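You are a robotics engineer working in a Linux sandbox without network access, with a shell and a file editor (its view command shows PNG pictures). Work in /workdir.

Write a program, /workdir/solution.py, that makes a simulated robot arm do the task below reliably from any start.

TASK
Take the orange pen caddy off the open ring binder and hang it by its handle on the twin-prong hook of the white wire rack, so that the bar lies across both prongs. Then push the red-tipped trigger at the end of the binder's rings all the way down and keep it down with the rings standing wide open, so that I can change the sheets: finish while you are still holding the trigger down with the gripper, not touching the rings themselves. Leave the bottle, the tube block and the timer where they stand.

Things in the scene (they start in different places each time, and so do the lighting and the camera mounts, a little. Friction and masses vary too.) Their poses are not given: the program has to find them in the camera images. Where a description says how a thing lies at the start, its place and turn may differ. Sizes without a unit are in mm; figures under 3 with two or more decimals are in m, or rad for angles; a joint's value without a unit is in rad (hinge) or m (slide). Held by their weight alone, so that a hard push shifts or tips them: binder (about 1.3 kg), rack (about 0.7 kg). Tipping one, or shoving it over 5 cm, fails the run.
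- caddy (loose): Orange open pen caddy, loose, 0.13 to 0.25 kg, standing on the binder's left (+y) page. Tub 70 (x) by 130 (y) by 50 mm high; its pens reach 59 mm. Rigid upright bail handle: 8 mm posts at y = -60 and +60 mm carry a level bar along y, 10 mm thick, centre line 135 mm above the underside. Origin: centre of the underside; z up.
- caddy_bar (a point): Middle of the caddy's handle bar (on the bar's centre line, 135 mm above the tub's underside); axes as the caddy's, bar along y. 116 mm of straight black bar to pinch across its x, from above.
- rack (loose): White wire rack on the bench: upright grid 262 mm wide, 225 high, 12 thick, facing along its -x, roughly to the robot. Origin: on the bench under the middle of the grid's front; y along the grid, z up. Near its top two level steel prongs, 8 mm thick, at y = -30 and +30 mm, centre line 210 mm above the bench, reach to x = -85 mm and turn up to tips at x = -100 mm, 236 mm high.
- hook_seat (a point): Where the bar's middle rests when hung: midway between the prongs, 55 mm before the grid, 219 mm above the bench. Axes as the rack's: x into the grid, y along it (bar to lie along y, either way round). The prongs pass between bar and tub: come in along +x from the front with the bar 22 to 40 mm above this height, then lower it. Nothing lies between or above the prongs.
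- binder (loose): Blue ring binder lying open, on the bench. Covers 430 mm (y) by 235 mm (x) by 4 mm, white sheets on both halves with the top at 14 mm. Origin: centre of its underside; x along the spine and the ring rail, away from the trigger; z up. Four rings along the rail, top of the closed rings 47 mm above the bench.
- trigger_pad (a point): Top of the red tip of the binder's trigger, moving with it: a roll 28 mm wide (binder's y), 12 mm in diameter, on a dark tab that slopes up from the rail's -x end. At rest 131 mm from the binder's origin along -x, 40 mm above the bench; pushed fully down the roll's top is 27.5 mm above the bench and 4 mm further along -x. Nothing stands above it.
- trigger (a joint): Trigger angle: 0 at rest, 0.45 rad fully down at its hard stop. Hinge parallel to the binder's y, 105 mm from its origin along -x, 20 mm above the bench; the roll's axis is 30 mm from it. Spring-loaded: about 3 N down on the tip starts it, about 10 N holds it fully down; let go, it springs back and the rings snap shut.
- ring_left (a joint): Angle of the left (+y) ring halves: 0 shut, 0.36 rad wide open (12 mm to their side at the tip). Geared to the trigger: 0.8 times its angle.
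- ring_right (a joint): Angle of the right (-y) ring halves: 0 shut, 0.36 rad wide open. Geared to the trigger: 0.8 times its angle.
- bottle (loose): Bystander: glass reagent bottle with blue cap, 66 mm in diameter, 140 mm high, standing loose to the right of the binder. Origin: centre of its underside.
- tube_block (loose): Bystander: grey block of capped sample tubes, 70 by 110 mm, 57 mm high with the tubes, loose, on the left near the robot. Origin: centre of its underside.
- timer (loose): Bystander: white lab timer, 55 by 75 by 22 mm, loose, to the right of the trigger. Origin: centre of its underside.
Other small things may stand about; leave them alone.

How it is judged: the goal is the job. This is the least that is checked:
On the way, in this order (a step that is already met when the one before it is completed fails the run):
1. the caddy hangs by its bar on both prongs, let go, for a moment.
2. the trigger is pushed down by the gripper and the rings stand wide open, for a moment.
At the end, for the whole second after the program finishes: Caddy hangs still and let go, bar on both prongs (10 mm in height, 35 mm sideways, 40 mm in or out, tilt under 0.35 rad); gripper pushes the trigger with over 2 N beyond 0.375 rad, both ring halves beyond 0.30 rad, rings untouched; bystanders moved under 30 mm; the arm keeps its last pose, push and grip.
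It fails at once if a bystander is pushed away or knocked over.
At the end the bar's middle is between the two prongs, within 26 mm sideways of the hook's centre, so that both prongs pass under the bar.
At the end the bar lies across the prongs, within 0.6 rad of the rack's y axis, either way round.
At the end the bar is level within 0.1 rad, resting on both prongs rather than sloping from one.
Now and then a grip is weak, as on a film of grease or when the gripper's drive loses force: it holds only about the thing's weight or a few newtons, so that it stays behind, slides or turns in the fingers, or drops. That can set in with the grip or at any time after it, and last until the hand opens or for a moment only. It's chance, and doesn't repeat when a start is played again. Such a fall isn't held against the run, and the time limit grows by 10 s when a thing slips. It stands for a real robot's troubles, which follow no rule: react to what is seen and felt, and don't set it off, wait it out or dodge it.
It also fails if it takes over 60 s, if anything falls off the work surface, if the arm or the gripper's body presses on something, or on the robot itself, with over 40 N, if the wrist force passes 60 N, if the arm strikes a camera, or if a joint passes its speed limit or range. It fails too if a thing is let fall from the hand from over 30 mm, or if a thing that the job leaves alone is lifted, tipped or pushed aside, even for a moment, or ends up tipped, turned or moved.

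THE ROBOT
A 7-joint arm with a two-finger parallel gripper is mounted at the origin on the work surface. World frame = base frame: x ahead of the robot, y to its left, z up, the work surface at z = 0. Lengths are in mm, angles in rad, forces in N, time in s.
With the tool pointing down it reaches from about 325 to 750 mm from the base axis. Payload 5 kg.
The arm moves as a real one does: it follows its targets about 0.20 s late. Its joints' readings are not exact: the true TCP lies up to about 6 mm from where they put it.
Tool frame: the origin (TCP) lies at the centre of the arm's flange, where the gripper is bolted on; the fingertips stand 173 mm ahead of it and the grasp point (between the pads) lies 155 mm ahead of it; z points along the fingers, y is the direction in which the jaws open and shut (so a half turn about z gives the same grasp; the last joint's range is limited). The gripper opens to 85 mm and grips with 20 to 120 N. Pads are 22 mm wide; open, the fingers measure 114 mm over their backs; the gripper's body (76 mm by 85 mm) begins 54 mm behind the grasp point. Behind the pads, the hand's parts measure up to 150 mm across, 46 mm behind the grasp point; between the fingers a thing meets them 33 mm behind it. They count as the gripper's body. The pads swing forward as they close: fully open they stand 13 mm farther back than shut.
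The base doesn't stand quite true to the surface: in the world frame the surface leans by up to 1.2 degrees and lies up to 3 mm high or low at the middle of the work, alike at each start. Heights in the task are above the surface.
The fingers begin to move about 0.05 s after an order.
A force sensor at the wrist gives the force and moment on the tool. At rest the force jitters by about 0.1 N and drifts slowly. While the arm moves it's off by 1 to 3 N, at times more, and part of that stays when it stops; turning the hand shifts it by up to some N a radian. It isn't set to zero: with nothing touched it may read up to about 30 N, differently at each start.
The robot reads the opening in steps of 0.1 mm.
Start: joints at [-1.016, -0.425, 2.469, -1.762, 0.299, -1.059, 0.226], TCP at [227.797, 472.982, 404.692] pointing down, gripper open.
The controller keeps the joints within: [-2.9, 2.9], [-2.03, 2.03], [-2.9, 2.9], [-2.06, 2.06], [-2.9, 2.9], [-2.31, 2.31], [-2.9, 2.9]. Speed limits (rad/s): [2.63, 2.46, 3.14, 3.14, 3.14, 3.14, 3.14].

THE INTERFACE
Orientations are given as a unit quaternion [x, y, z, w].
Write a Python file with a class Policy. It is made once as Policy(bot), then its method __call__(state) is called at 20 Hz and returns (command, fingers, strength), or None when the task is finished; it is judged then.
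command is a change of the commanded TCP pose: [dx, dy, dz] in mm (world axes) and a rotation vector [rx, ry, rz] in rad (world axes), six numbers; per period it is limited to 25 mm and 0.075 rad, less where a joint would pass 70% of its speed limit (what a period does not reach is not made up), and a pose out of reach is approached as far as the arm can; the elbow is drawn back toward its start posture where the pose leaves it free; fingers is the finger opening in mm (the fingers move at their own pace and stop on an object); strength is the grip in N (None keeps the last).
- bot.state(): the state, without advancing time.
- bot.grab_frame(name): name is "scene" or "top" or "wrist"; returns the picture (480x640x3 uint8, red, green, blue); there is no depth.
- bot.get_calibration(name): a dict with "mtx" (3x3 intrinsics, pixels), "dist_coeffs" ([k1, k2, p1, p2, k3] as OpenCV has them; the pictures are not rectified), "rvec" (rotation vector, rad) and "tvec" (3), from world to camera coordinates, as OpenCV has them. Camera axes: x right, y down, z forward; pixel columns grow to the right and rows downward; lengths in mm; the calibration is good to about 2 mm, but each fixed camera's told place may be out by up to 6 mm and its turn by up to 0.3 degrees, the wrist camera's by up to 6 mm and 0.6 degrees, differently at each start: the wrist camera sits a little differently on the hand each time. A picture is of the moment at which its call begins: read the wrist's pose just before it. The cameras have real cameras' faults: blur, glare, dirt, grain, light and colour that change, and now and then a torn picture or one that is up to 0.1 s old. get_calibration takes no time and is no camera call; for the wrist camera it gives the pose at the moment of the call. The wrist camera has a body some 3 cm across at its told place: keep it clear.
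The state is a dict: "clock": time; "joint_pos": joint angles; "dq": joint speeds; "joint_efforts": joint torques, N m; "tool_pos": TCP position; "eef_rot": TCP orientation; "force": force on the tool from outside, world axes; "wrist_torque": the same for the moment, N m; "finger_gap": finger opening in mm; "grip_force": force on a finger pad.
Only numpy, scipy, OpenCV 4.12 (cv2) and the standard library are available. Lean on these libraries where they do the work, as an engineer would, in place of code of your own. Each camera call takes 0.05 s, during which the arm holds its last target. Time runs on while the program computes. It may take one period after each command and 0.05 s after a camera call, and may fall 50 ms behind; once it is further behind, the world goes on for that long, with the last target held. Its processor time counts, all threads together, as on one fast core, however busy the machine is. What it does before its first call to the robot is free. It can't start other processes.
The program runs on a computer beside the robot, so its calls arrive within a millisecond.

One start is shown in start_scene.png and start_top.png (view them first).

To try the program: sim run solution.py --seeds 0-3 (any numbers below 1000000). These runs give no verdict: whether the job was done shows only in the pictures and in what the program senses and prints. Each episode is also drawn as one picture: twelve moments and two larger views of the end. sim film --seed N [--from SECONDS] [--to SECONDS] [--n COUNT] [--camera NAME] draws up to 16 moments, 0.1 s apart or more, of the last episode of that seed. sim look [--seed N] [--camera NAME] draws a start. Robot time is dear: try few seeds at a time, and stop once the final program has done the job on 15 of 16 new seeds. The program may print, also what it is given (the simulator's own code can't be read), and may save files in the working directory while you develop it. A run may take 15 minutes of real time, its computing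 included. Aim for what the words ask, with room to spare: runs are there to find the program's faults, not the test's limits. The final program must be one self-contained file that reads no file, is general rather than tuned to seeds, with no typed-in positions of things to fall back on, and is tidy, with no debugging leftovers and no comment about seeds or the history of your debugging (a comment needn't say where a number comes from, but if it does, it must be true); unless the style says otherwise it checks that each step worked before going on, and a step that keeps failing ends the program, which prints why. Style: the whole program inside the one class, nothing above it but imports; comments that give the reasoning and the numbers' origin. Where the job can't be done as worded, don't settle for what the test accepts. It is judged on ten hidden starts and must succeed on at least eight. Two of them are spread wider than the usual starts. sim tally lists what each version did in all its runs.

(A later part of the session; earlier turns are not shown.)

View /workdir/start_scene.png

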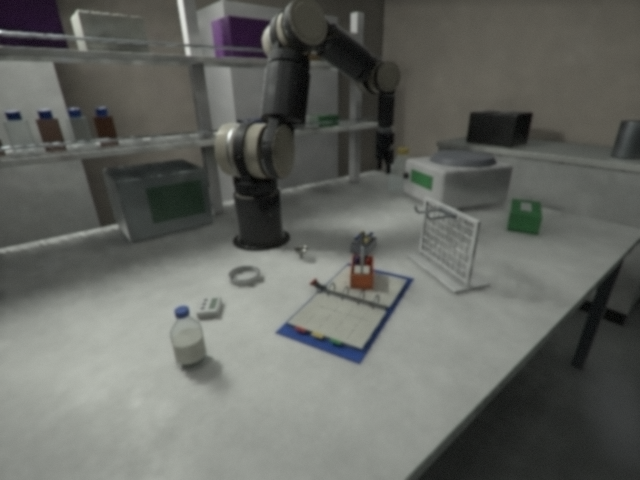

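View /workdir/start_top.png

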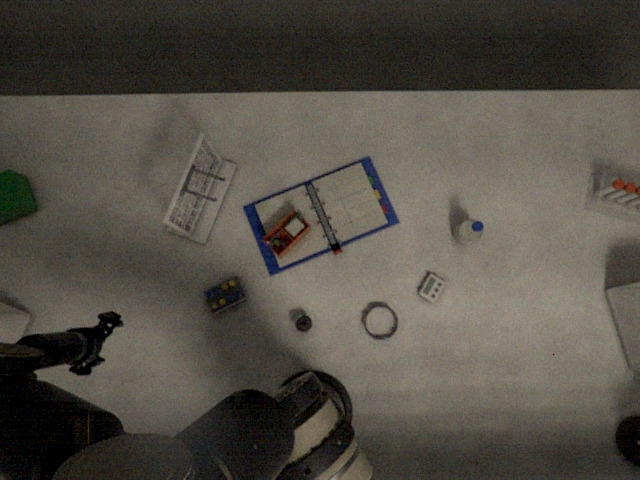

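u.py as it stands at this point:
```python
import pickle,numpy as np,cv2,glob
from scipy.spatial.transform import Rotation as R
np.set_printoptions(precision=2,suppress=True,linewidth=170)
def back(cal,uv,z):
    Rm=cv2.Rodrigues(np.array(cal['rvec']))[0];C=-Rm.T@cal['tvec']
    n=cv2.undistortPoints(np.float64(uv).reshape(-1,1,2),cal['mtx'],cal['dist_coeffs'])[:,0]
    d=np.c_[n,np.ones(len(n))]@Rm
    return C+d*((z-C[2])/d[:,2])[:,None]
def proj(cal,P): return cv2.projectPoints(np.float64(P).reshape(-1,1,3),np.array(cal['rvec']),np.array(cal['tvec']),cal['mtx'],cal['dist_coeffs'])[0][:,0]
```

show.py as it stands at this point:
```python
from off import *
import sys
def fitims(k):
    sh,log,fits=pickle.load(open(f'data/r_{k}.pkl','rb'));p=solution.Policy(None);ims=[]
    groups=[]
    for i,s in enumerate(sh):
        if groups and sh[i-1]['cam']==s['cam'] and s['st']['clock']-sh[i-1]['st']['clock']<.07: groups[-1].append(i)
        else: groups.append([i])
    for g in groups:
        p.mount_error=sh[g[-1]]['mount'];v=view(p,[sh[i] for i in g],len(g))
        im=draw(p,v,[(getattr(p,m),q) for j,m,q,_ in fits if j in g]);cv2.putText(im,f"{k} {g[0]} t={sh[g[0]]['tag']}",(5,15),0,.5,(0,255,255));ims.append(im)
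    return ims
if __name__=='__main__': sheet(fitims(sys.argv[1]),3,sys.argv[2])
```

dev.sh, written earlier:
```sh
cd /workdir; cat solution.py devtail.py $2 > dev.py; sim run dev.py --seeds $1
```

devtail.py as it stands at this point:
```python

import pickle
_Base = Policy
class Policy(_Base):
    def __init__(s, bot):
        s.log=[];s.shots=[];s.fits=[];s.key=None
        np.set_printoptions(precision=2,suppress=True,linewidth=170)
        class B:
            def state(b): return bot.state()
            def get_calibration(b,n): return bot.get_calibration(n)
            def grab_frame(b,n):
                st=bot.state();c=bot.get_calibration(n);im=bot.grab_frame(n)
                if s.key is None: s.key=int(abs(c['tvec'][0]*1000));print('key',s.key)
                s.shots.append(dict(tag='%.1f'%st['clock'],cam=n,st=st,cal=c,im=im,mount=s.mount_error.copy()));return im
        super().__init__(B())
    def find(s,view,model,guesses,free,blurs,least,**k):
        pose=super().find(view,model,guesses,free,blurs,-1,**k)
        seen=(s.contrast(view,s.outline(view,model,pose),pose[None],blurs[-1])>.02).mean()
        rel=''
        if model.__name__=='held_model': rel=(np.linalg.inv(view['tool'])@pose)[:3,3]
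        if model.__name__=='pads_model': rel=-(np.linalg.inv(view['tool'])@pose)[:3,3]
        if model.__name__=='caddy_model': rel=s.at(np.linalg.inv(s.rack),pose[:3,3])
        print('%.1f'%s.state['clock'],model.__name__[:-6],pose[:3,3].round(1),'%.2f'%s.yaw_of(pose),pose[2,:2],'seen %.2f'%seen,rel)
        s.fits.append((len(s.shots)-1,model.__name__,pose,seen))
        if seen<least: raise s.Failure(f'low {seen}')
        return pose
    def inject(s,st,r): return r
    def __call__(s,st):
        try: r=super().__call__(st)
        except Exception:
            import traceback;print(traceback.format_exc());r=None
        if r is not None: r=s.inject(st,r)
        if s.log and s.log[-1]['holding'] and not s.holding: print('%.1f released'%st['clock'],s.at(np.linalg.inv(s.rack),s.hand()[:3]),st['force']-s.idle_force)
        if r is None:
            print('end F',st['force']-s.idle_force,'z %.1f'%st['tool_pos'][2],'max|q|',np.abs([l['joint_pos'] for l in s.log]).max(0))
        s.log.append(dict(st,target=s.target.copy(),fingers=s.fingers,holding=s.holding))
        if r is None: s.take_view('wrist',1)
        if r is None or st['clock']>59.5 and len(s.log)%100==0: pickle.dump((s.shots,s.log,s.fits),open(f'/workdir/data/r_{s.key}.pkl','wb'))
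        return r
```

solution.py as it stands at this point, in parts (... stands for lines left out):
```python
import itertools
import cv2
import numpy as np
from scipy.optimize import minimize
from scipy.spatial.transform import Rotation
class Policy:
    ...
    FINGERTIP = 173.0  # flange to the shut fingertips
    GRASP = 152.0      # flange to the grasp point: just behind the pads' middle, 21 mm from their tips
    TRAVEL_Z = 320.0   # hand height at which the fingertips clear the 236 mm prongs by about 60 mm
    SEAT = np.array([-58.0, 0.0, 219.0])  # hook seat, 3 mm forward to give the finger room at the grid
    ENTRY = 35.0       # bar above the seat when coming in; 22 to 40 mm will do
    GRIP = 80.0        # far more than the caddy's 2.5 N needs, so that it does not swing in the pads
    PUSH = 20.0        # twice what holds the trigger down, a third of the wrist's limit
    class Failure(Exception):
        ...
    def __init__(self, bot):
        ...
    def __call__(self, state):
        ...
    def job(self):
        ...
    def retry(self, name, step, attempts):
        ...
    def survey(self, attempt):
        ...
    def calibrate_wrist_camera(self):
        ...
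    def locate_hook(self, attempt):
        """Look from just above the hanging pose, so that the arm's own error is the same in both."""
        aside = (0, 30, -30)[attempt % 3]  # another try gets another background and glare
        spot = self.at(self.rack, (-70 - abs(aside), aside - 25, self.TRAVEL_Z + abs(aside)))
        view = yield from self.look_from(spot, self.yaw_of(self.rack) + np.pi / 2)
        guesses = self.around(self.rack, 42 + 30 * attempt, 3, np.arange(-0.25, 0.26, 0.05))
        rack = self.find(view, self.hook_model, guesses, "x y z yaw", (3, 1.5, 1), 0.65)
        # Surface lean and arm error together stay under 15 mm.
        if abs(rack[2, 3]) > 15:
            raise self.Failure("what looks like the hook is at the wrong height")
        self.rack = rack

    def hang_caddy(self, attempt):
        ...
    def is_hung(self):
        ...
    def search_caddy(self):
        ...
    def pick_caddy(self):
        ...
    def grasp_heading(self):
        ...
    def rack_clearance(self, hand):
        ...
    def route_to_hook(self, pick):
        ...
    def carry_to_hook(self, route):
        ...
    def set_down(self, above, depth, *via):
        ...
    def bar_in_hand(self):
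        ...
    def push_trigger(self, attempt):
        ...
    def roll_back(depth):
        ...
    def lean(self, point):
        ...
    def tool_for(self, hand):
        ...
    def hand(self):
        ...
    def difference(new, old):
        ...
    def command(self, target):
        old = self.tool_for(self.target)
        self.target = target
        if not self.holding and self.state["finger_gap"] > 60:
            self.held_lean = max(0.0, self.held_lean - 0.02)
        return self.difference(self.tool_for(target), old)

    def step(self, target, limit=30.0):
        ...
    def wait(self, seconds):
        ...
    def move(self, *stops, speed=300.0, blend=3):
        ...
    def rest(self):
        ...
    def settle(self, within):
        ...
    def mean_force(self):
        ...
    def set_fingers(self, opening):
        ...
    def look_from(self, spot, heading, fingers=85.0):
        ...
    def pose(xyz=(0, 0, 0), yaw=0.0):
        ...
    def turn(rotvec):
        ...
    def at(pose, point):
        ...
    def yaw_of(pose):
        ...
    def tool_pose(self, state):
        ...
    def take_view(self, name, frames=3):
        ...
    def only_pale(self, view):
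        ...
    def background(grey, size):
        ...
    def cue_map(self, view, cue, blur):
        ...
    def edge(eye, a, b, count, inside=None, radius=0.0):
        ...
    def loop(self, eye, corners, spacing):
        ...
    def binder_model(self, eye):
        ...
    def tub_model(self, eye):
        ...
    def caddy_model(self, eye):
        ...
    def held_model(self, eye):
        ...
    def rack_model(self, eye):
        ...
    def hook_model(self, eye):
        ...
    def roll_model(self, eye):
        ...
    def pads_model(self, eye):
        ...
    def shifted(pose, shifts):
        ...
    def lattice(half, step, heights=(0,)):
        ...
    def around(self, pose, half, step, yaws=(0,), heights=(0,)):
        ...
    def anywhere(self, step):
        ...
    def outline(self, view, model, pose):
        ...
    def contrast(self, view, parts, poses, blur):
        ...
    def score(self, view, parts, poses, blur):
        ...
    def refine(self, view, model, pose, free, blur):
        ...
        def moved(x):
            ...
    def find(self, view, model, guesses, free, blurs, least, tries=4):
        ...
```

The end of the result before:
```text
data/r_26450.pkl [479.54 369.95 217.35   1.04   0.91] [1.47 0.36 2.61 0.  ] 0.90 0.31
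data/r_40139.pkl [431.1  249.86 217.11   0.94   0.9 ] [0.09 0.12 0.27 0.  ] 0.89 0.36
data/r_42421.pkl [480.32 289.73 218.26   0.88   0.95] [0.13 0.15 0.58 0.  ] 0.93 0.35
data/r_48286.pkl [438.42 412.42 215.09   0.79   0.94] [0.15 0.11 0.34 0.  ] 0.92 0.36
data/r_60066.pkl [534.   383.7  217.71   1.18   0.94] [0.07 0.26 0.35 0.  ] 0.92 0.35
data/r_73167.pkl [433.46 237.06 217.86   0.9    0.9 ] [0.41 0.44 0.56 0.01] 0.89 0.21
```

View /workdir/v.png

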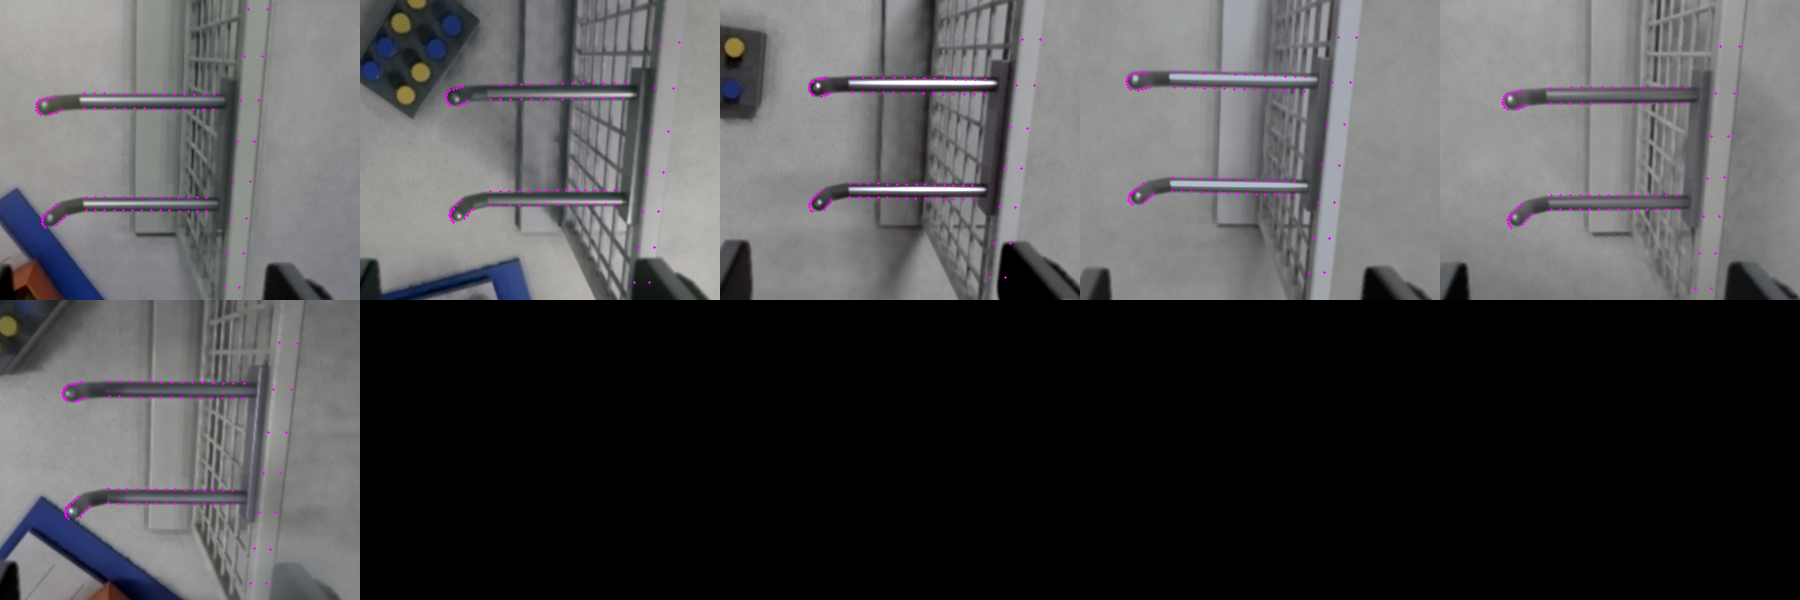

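```bash
cd /workdir; python3 - <<'E'
s=open('solution.py').read()
s=s.replace('self.held_lean = max(0.0, self.held_lean - 0.02)','self.held_lean -= np.clip(self.held_lean, -0.02, 0.02)')
s=s.replace('"x y z yaw", (3, 1.5, 1), 0.65)','"x y z yaw", (3, 1.5, 1), 0.75)')
open('solution.py','w').write(s)
d=open('devtail.py').read()
d=d.replace("        s.log.append(","""            q=np.array([l['joint_pos'] for l in s.log]);print('lowest elbow z %.0f'%(363+421*np.cos(q[:,1])-110*np.abs(np.sin(q[:,1])*np.sin(q[:,2]))).min(),'lean %.2f'%s.lean(s.target))
        s.log.append(""");open('devtail.py','w').write(d)
E
for s in 7 9 15 16; do bash dev.sh $s; done
```

```text
seed 7: ran (32.52 s, 0.62 s of it while the program computed)
  peaks (forces smoothed over 0.04 s; joint_speed as a share of its limit): {'wrist_N': 21.85, 'joint_speed': 0.52}
  printed:
    key 40139
    0.0 binder [611.2 -82.8   0. ] -0.37 [0. 0.] seen 0.96 
    0.0 tub [643.6  42.4 149. ] -0.00 [0. 0.] seen 0.96 
    0.0 rack [459.2 289.6   0. ] 0.93 [0. 0.] seen 0.78 
    0.0 pads [226.2 473.5 406.8] 1.12 [-0.  0.] seen 1.00 [0.18 1.57 2.26]
    3.8 hook [465.1 296.8  -1. ] 0.94 [0. 0.] seen 0.92 
    6.6 caddy [640.9  38.6 150.9] -0.04 [0. 0.] seen 0.89 [-104.65 -294.35  151.89]
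    11.8 held [365.3 165.2 253.1] 0.94 [-0.12  0.06] seen 0.97 [  3.59   0.01 152.83]
    15.3 released [-57.82  -3.66 218.99] [-1.59 -0.02  3.44]
    17.1 caddy [432.2 248.9 220. ] 0.95 [0. 0.] seen 0.83 [-58.03  -1.72 220.95]
    22.9 roll [485.8 -36.2  34. ] -0.37 [0. 0.] seen 0.81 
    Done: the caddy hangs on the rack and the trigger is held down.
    end F [-6.12  2.34 20.63] z 201.3 max|q| [2.41 0.86 2.8  2.02 0.52 1.41 1.63]
    lowest elbow z 598 lean 0.07
seed 7 drawn, picture: /workdir/pics/film_12_7.png
1 run
seed 9: ran (37.87 s, 1.07 s of it while the program computed)
  peaks (forces smoothed over 0.04 s; joint_speed as a share of its limit): {'wrist_N': 34.67, 'joint_speed': 0.47}
  printed:
    key 30885
    0.0 binder [ 655.9 -144.4    0. ] 0.40 [0. 0.] seen 0.98 
    0.0 tub [619.8 -18.8 149. ] 0.82 [0. 0.] seen 1.00 
    0.0 rack [456.6 262.6   0. ] 0.83 [0. 0.] seen 0.75 
    0.0 pads [229.7 471.7 406.5] 1.12 [-0.  0.] seen 0.91 [ 0.32 -2.34  1.96]
    3.8 hook [456.7 262.5  -0.2] 0.81 [0. 0.] seen 0.91 
    6.6 caddy [605.6 -23.  153.3] 0.83 [0. 0.] seen 0.91 [-105.53 -304.13  153.5 ]
    hanging the caddy, attempt 1: the hand ran into something
    11.3 caddy [604.7 -23.6 150.7] 0.82 [0. 0.] seen 0.95 [-106.61 -303.95  150.91]
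    13.3 caddy [605.1 -23.7 153. ] 0.82 [0. 0.] seen 0.95 [-106.41 -304.25  153.23]
    18.7 held [356.3 158.5 252.7] 0.82 [-0.16  0.07] seen 0.95 [  0.05  -0.01 153.04]
    22.1 released [-57.45   1.2  220.2 ] [-1.8   0.65  5.67]
    23.9 caddy [416.6 221.6 221.2] 0.81 [0. 0.] seen 0.86 [-57.28   1.18 221.47]
    28.2 roll [ 523.  -200.5   34. ] 0.40 [0. 0.] seen 1.00 
    Done: the caddy hangs on the rack and the trigger is held down.
    end F [-9.01 -2.53 19.77] z 202.8 max|q| [2.74 0.85 2.72 2.05 0.53 1.47 2.3 ]
    lowest elbow z 608 lean 0.00
seed 9 drawn, picture: /workdir/pics/film_13_9.png
1 run
seed 15: ran (32.67 s, 0.87 s of it while the program computed)
  peaks (forces smoothed over 0.04 s; joint_speed as a share of its limit): {'wrist_N': 19.89, 'joint_speed': 0.53}
  printed:
    key 32702
    0.0 binder [551.4 -12.7   0. ] -0.35 [0. 0.] seen 0.98 
    0.0 tub [594.9  89.  149. ] -0.52 [0. 0.] seen 1.00 
    0.0 rack [602.3 313.1   0. ] 1.19 [0. 0.] seen 0.85 
    0.0 pads [223.3 476.2 409.1] 1.12 [-0.  0.] seen 1.00 [-0.93  5.38  4.57]
    4.5 hook [600.5 302.4   1. ] 1.18 [0. 0.] seen 0.89 
    7.9 caddy [589.9  81.3 151.5] -0.51 [0. 0.] seen 0.91 [-208.82  -73.55  150.51]
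    13.1 held [528.4 132.  249.5] 1.18 [-0.01 -0.02] seen 0.97 [  2.79  -0.01 158.06]
    16.8 released [-57.92  -2.83 224.43] [-1.36 -0.82 -0.5 ]
    18.6 caddy [579.5 247.5 221.9] 1.18 [0. 0.] seen 0.86 [-58.84  -1.24 220.93]
    24.3 roll [424.1  25.3  34. ] -0.35 [0. 0.] seen 1.00 
    Done: the caddy hangs on the rack and the trigger is held down.
    end F [-3.35  1.29 19.84] z 196.6 max|q| [2.22 0.99 2.8  1.93 0.96 1.43 2.17]
    lowest elbow z 524 lean 0.24
seed 15 drawn, picture: /workdir/pics/film_14_15.png
1 run
seed 16: ran (31.72 s, 0.57 s of it while the program computed)
  peaks (forces smoothed over 0.04 s; joint_speed as a share of its limit): {'wrist_N': 25.83, 'joint_speed': 0.53}
  printed:
    key 20876
    0.0 binder [ 675. -217.    0.] 0.19 [0. 0.] seen 0.98 
    0.0 tub [ 662.  -108.3  149. ] 0.53 [0. 0.] seen 1.00 
    0.0 rack [557.5 361.9   0. ] 1.12 [0. 0.] seen 0.78 
    0.0 pads [225.5 470.6 408.3] 1.12 [-0.  0.] seen 0.95 [3.19 0.95 3.7 ]
    4.1 hook [560.  361.8  -0.1] 1.10 [0. 0.] seen 0.96 
    7.4 caddy [ 659.6 -105.8  155.3] 0.54 [0. 0.] seen 0.92 [-372.93 -299.02  155.38]
    12.5 held [477.1 195.2 252.2] 1.10 [-0.   -0.02] seen 0.99 [  0.67  -0.   153.77]
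    15.6 released [-57.92  -0.69 222.32] [1.04 1.3  0.43]
    17.4 caddy [534.3 309.4 221.8] 1.11 [0. 0.] seen 0.84 [-58.31  -0.49 221.86]
    22.4 roll [ 541.7 -237.2   34. ] 0.19 [0. 0.] seen 0.81 
    Done: the caddy hangs on the rack and the trigger is held down.
    end F [-8.43  1.99 19.81] z 203.2 max|q| [2.77 0.95 2.73 1.8  0.67 1.48 2.13]
    lowest elbow z 559 lean 0.00
seed 16 drawn, picture: /workdir/pics/film_15_16.png
1 run
```

```bash
cd /workdir; cat > lg.py <<'E'
from u import *
import sys
sh,log,fits=pickle.load(open(f'data/r_{sys.argv[1]}.pkl','rb'));a,b=float(sys.argv[2]),float(sys.argv[3]);n=int(sys.argv[4]) if len(sys.argv)>4 else 1
for l in [l for l in log if a<=l['clock']<=b][::n]:
    g=l['tool_pos']+152*R.from_quat(l['eef_rot']).as_matrix()[:,2]
    print('%.2f'%l['clock'],g,l['target'][:3]-g,l['force']-log[0]['force'],'%.1f %.0f'%(l['finger_gap'],l['grip_force']))
E
python3 lg.py 30885 8.3 9.5; echo; python3 lg.py 32702 9.8 13 2; echo; python3 lg.py 20876 26 32 4; python3 - <<'E'
from show import *
ims=[]
for k in (30885,32702,20876,40139):
    a=fitims(k);ims+=a[-4:]
sheet(ims,4,'v.png');cv2.imwrite('v.png',cv2.resize(cv2.imread('v.png'),None,fx=.75,fy=.75,interpolation=cv2.INTER_AREA))
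E
```

View /workdir/v.png

```text
8.34 [606.19 -22.37 154.83] [-0.59 -0.61 -1.55] [-0.87  1.13 -0.22] 44.0 0
8.39 [606.13 -22.35 154.71] [-0.53 -0.63 -1.44] [-0.95  1.17 -0.49] 38.1 0
8.44 [606.07 -22.37 154.56] [-0.47 -0.61 -1.28] [-0.89  1.07 -0.55] 30.7 0
8.49 [605.98 -22.43 154.35] [-0.38 -0.55 -1.07] [-0.91  0.96 -0.39] 23.2 0
8.54 [605.89 -22.49 154.11] [-0.29 -0.48 -0.83] [-1.05  0.9  -0.24] 15.8 0
8.59 [605.79 -22.58 153.9 ] [-0.2  -0.4  -0.62] [-5.94 -0.2  21.25] 8.6 41
8.64 [605.81 -22.63 153.89] [-0.11 -0.17  1.19] [-8.99  5.25 33.95] 7.4 79
8.69 [605.81 -22.64 153.9 ] [-0.05 -0.08  2.09] [-9.1   5.53 34.32] 7.4 79
8.74 [605.81 -22.65 153.91] [-0.03 -0.04  2.54] [-8.98  6.15 31.17] 7.4 79
8.79 [605.75 -22.67 154.  ] [ 0.02 -0.01  2.73] [-3.42  5.75 14.97] 7.3 78
8.84 [605.62 -22.79 154.17] [0.07 0.06 2.78] [-0.5   1.41 -2.71] 7.3 78
8.89 [605.3  -22.99 154.44] [0.2  0.13 2.76] [-0.22  1.28 -2.65] 7.3 78
8.94 [605.08 -23.06 154.85] [0.42 0.19 2.35] [-0.68  1.17 -2.86] 7.3 78
8.99 [605.14 -23.   155.35] [0.36 0.13 1.84] [-0.3   1.21 -2.87] 7.3 78
9.04 [605.26 -22.97 155.87] [0.24 0.1  1.32] [-0.72  0.94 -0.56] 13.2 0
9.09 [605.37 -23.03 156.38] [0.13 0.17 0.81] [-0.92  1.05 -0.25] 20.7 0
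9.14 [605.46 -23.13 156.82] [0.04 0.27 0.38] [-0.81  1.12  0.12] 28.1 0
9.19 [605.52 -23.17 157.13] [-0.02  0.31  0.07] [-0.66  1.17  0.09] 33.6 0
9.24 [605.56 -23.13 157.29] [-0.06  0.27 -0.1 ] [-0.61  1.11  0.12] 34.0 0
9.29 [605.57 -23.07 157.35] [-0.07  0.2   1.02] [-0.66  1.17  0.03] 34.0 0
9.34 [605.58 -23.02 157.37] [-0.08  0.15  4.38] [-0.67  1.28 -0.14] 34.0 0
9.39 [605.56 -23.   157.4 ] [-0.06  0.13  9.68] [-0.56  1.14 -0.23] 34.0 0
9.44 [605.4  -22.97 157.56] [ 0.1   0.11 16.56] [-0.7   0.97 -0.51] 34.0 0
9.49 [605.07 -23.01 158.33] [ 0.43  0.15 24.3 ] [-0.6   1.1  -0.85] 34.0 0

9.81 [590.02  81.5  151.91] [-0.11 -0.22 -0.4 ] [-0.17 -0.13  0.21] 30.7 0
9.91 [589.91  81.3  151.53] [-0.   -0.02 -0.03] [-0.21  0.11  0.23] 15.8 0
10.01 [590.07  81.17 151.63] [-0.16  0.11 -0.13] [-0.22  1.    1.95] 7.4 78
10.11 [589.93  81.32 151.67] [-0.03 -0.04  4.29] [ 0.03 -0.3  -0.17] 7.4 78
10.21 [589.94  81.31 151.86] [-0.04 -0.03 15.82] [-0.12  0.34 -1.82] 7.4 78
10.31 [588.92  80.37 154.22] [ 0.98  0.91 30.03] [-0.62  0.   -2.81] 7.4 78
10.41 [588.7   79.73 162.85] [ 1.2   1.55 40.4 ] [-0.31 -0.03 -3.22] 7.4 78
10.51 [589.61  80.04 178.16] [ 0.29  1.24 44.09] [-0.13 -0.43 -1.31] 7.4 78
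10.61 [590.22  81.06 196.82] [-0.41  0.3  42.  ] [-0.34  0.2  -1.77] 7.4 78
10.71 [590.57  81.77 216.02] [-1.49  0.21 34.53] [ 0.32  0.22 -1.62] 7.4 78
10.81 [590.71  81.99 233.33] [-3.02  1.15 21.67] [ 0.27 -0.19 -1.29] 7.4 78
10.91 [590.26  82.33 246.36] [-4.55  2.48  8.64] [-0.14  0.09 -1.49] 7.4 78
11.01 [589.08  82.68 253.04] [-5.86  4.23  1.96] [ 0.13  0.09 -1.39] 7.4 78
11.11 [587.35  84.35 254.72] [-7.08  5.04  0.28] [ 0.03  0.06 -1.61] 7.4 78
11.21 [584.12  85.99 254.51] [-7.16  6.19  0.49] [-0.23  0.34 -1.28] 7.4 78
11.31 [581.22  88.27 254.5 ] [-7.88  6.96  0.5 ] [ 0.27 -0.12 -1.55] 7.4 78
11.41 [578.06  91.21 254.79] [-8.58  7.26  0.21] [ 0.04 -0.02 -2.32] 7.4 78
11.51 [574.57  94.55 255.06] [-9.1   7.31 -0.06] [-0.15 -0.37 -1.02] 7.4 78
11.61 [570.82  97.88 255.21] [-9.46  7.43 -0.21] [ 0.07  0.3  -1.4 ] 7.4 78
11.71 [566.9  101.17 255.27] [-9.66  7.6  -0.27] [-0.74 -0.16 -1.76] 7.4 78
11.81 [562.86 104.55 255.31] [-9.69  7.65 -0.31] [-0.54 -0.42 -1.81] 7.4 78
11.91 [558.78 107.99 255.36] [-9.55  7.53 -0.36] [-1.47 -0.31 -1.82] 7.4 78
12.01 [554.72 111.41 255.42] [-9.24  7.26 -0.42] [-1.4  -0.27 -1.69] 7.4 78
12.11 [550.87 114.2  255.48] [-8.86  7.41 -0.48] [-1.54 -0.2  -1.63] 7.4 78
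12.21 [547.23 116.71 255.56] [-8.36  7.53 -0.56] [-1.21 -0.74 -1.25] 7.4 78
12.31 [543.71 119.61 255.59] [-7.58  6.93 -0.59] [-1.65 -0.42 -1.32] 7.4 78
12.41 [540.44 122.52 255.58] [-6.55  5.91 -0.58] [-0.6  -0.76 -1.47] 7.4 78
12.51 [537.54 125.07 255.57] [-5.34  4.79 -0.57] [-1.64 -0.84 -1.98] 7.4 78
12.61 [534.98 127.42 255.53] [-3.85  3.33 -0.53] [-1.58 -0.47 -1.96] 7.4 78
12.71 [532.89 129.51 255.45] [-2.13  1.56 -0.45] [-0.89 -0.42 -2.22] 7.4 78
12.81 [531.91 130.26 255.59] [-1.15  0.81 -0.59] [-1.17 -0.3  -1.85] 8.3 41
12.91 [531.25 130.86 255.57] [-0.5   0.21 -0.57] [-1.3  -0.41 -1.71] 9.3 15

26.02 [ 543.7  -236.79   64.69] [-0.64 -0.09 -2.39] [-1.04  0.43  0.64] 0.0 0
26.23 [ 542.81 -237.03   62.98] [-0.72 -0.04 -2.28] [-5.15  0.7   6.53] -0.0 3
26.43 [ 541.79 -237.25   61.3 ] [-0.56  0.01 -2.2 ] [-6.36  1.15  7.33] -0.0 4
26.62 [ 540.94 -237.42   59.75] [-0.47  0.02 -2.25] [-6.62  1.07  7.93] -0.0 4
26.82 [ 540.15 -237.58   58.16] [-0.35  0.05 -2.26] [-6.09  1.05  8.69] -0.0 4
27.02 [ 539.46 -237.71   56.57] [-0.23  0.08 -2.27] [-6.52  1.13  9.07] -0.0 4
27.23 [ 538.86 -237.84   54.98] [-0.02  0.13 -1.94] [-6.98  0.73  9.4 ] -0.0 5
27.43 [ 538.4  -237.94   53.6 ] [ 0.38  0.21 -0.77] [-6.63  0.92  9.52] -0.0 5
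27.62 [ 538.28 -237.96   53.2 ] [ 0.43  0.22 -0.58] [-6.67  1.03  9.57] -0.0 5
27.82 [ 538.24 -237.97   53.02] [ 0.42  0.22 -0.61] [-6.78  1.05  9.67] -0.0 5
28.02 [ 538.18 -237.98   52.8 ] [ 0.43  0.22 -0.59] [-6.79  0.88  9.7 ] -0.0 5
28.23 [ 538.12 -237.99   52.6 ] [ 0.43  0.22 -0.6 ] [-6.77  0.93  9.79] -0.0 5
28.43 [ 538.07 -238.     52.39] [ 0.44  0.22 -0.59] [-6.71  0.87  9.83] -0.0 5
28.62 [ 538.02 -238.01   52.18] [ 0.48  0.23 -0.59] [-7.    1.    9.81] -0.0 5
28.82 [ 537.97 -238.02   51.98] [ 0.53  0.24 -0.59] [-7.03  1.08  9.91] -0.0 5
29.02 [ 538.01 -238.05   51.78] [ 0.48  0.27 -0.6 ] [-6.47  0.85  9.86] -0.0 5
29.23 [ 537.98 -238.06   51.58] [ 0.52  0.28 -0.6 ] [-6.7   0.94 10.22] -0.0 5
29.43 [ 537.95 -238.09   51.41] [ 0.55  0.31 -0.6 ] [-7.17  1.31 12.91] -0.0 6
29.62 [ 537.96 -238.1    51.32] [ 0.54  0.32 -0.63] [-7.75  1.57 15.52] -0.0 8
29.82 [ 537.96 -238.12   51.25] [ 0.54  0.34 -0.63] [-8.13  1.97 17.52] -0.0 9
30.02 [ 537.95 -238.13   51.22] [ 0.55  0.35 -0.63] [-8.22  2.   18.67] -0.0 9
30.23 [ 537.95 -238.13   51.2 ] [ 0.55  0.35 -0.62] [-8.3   2.02 19.31] -0.0 10
```

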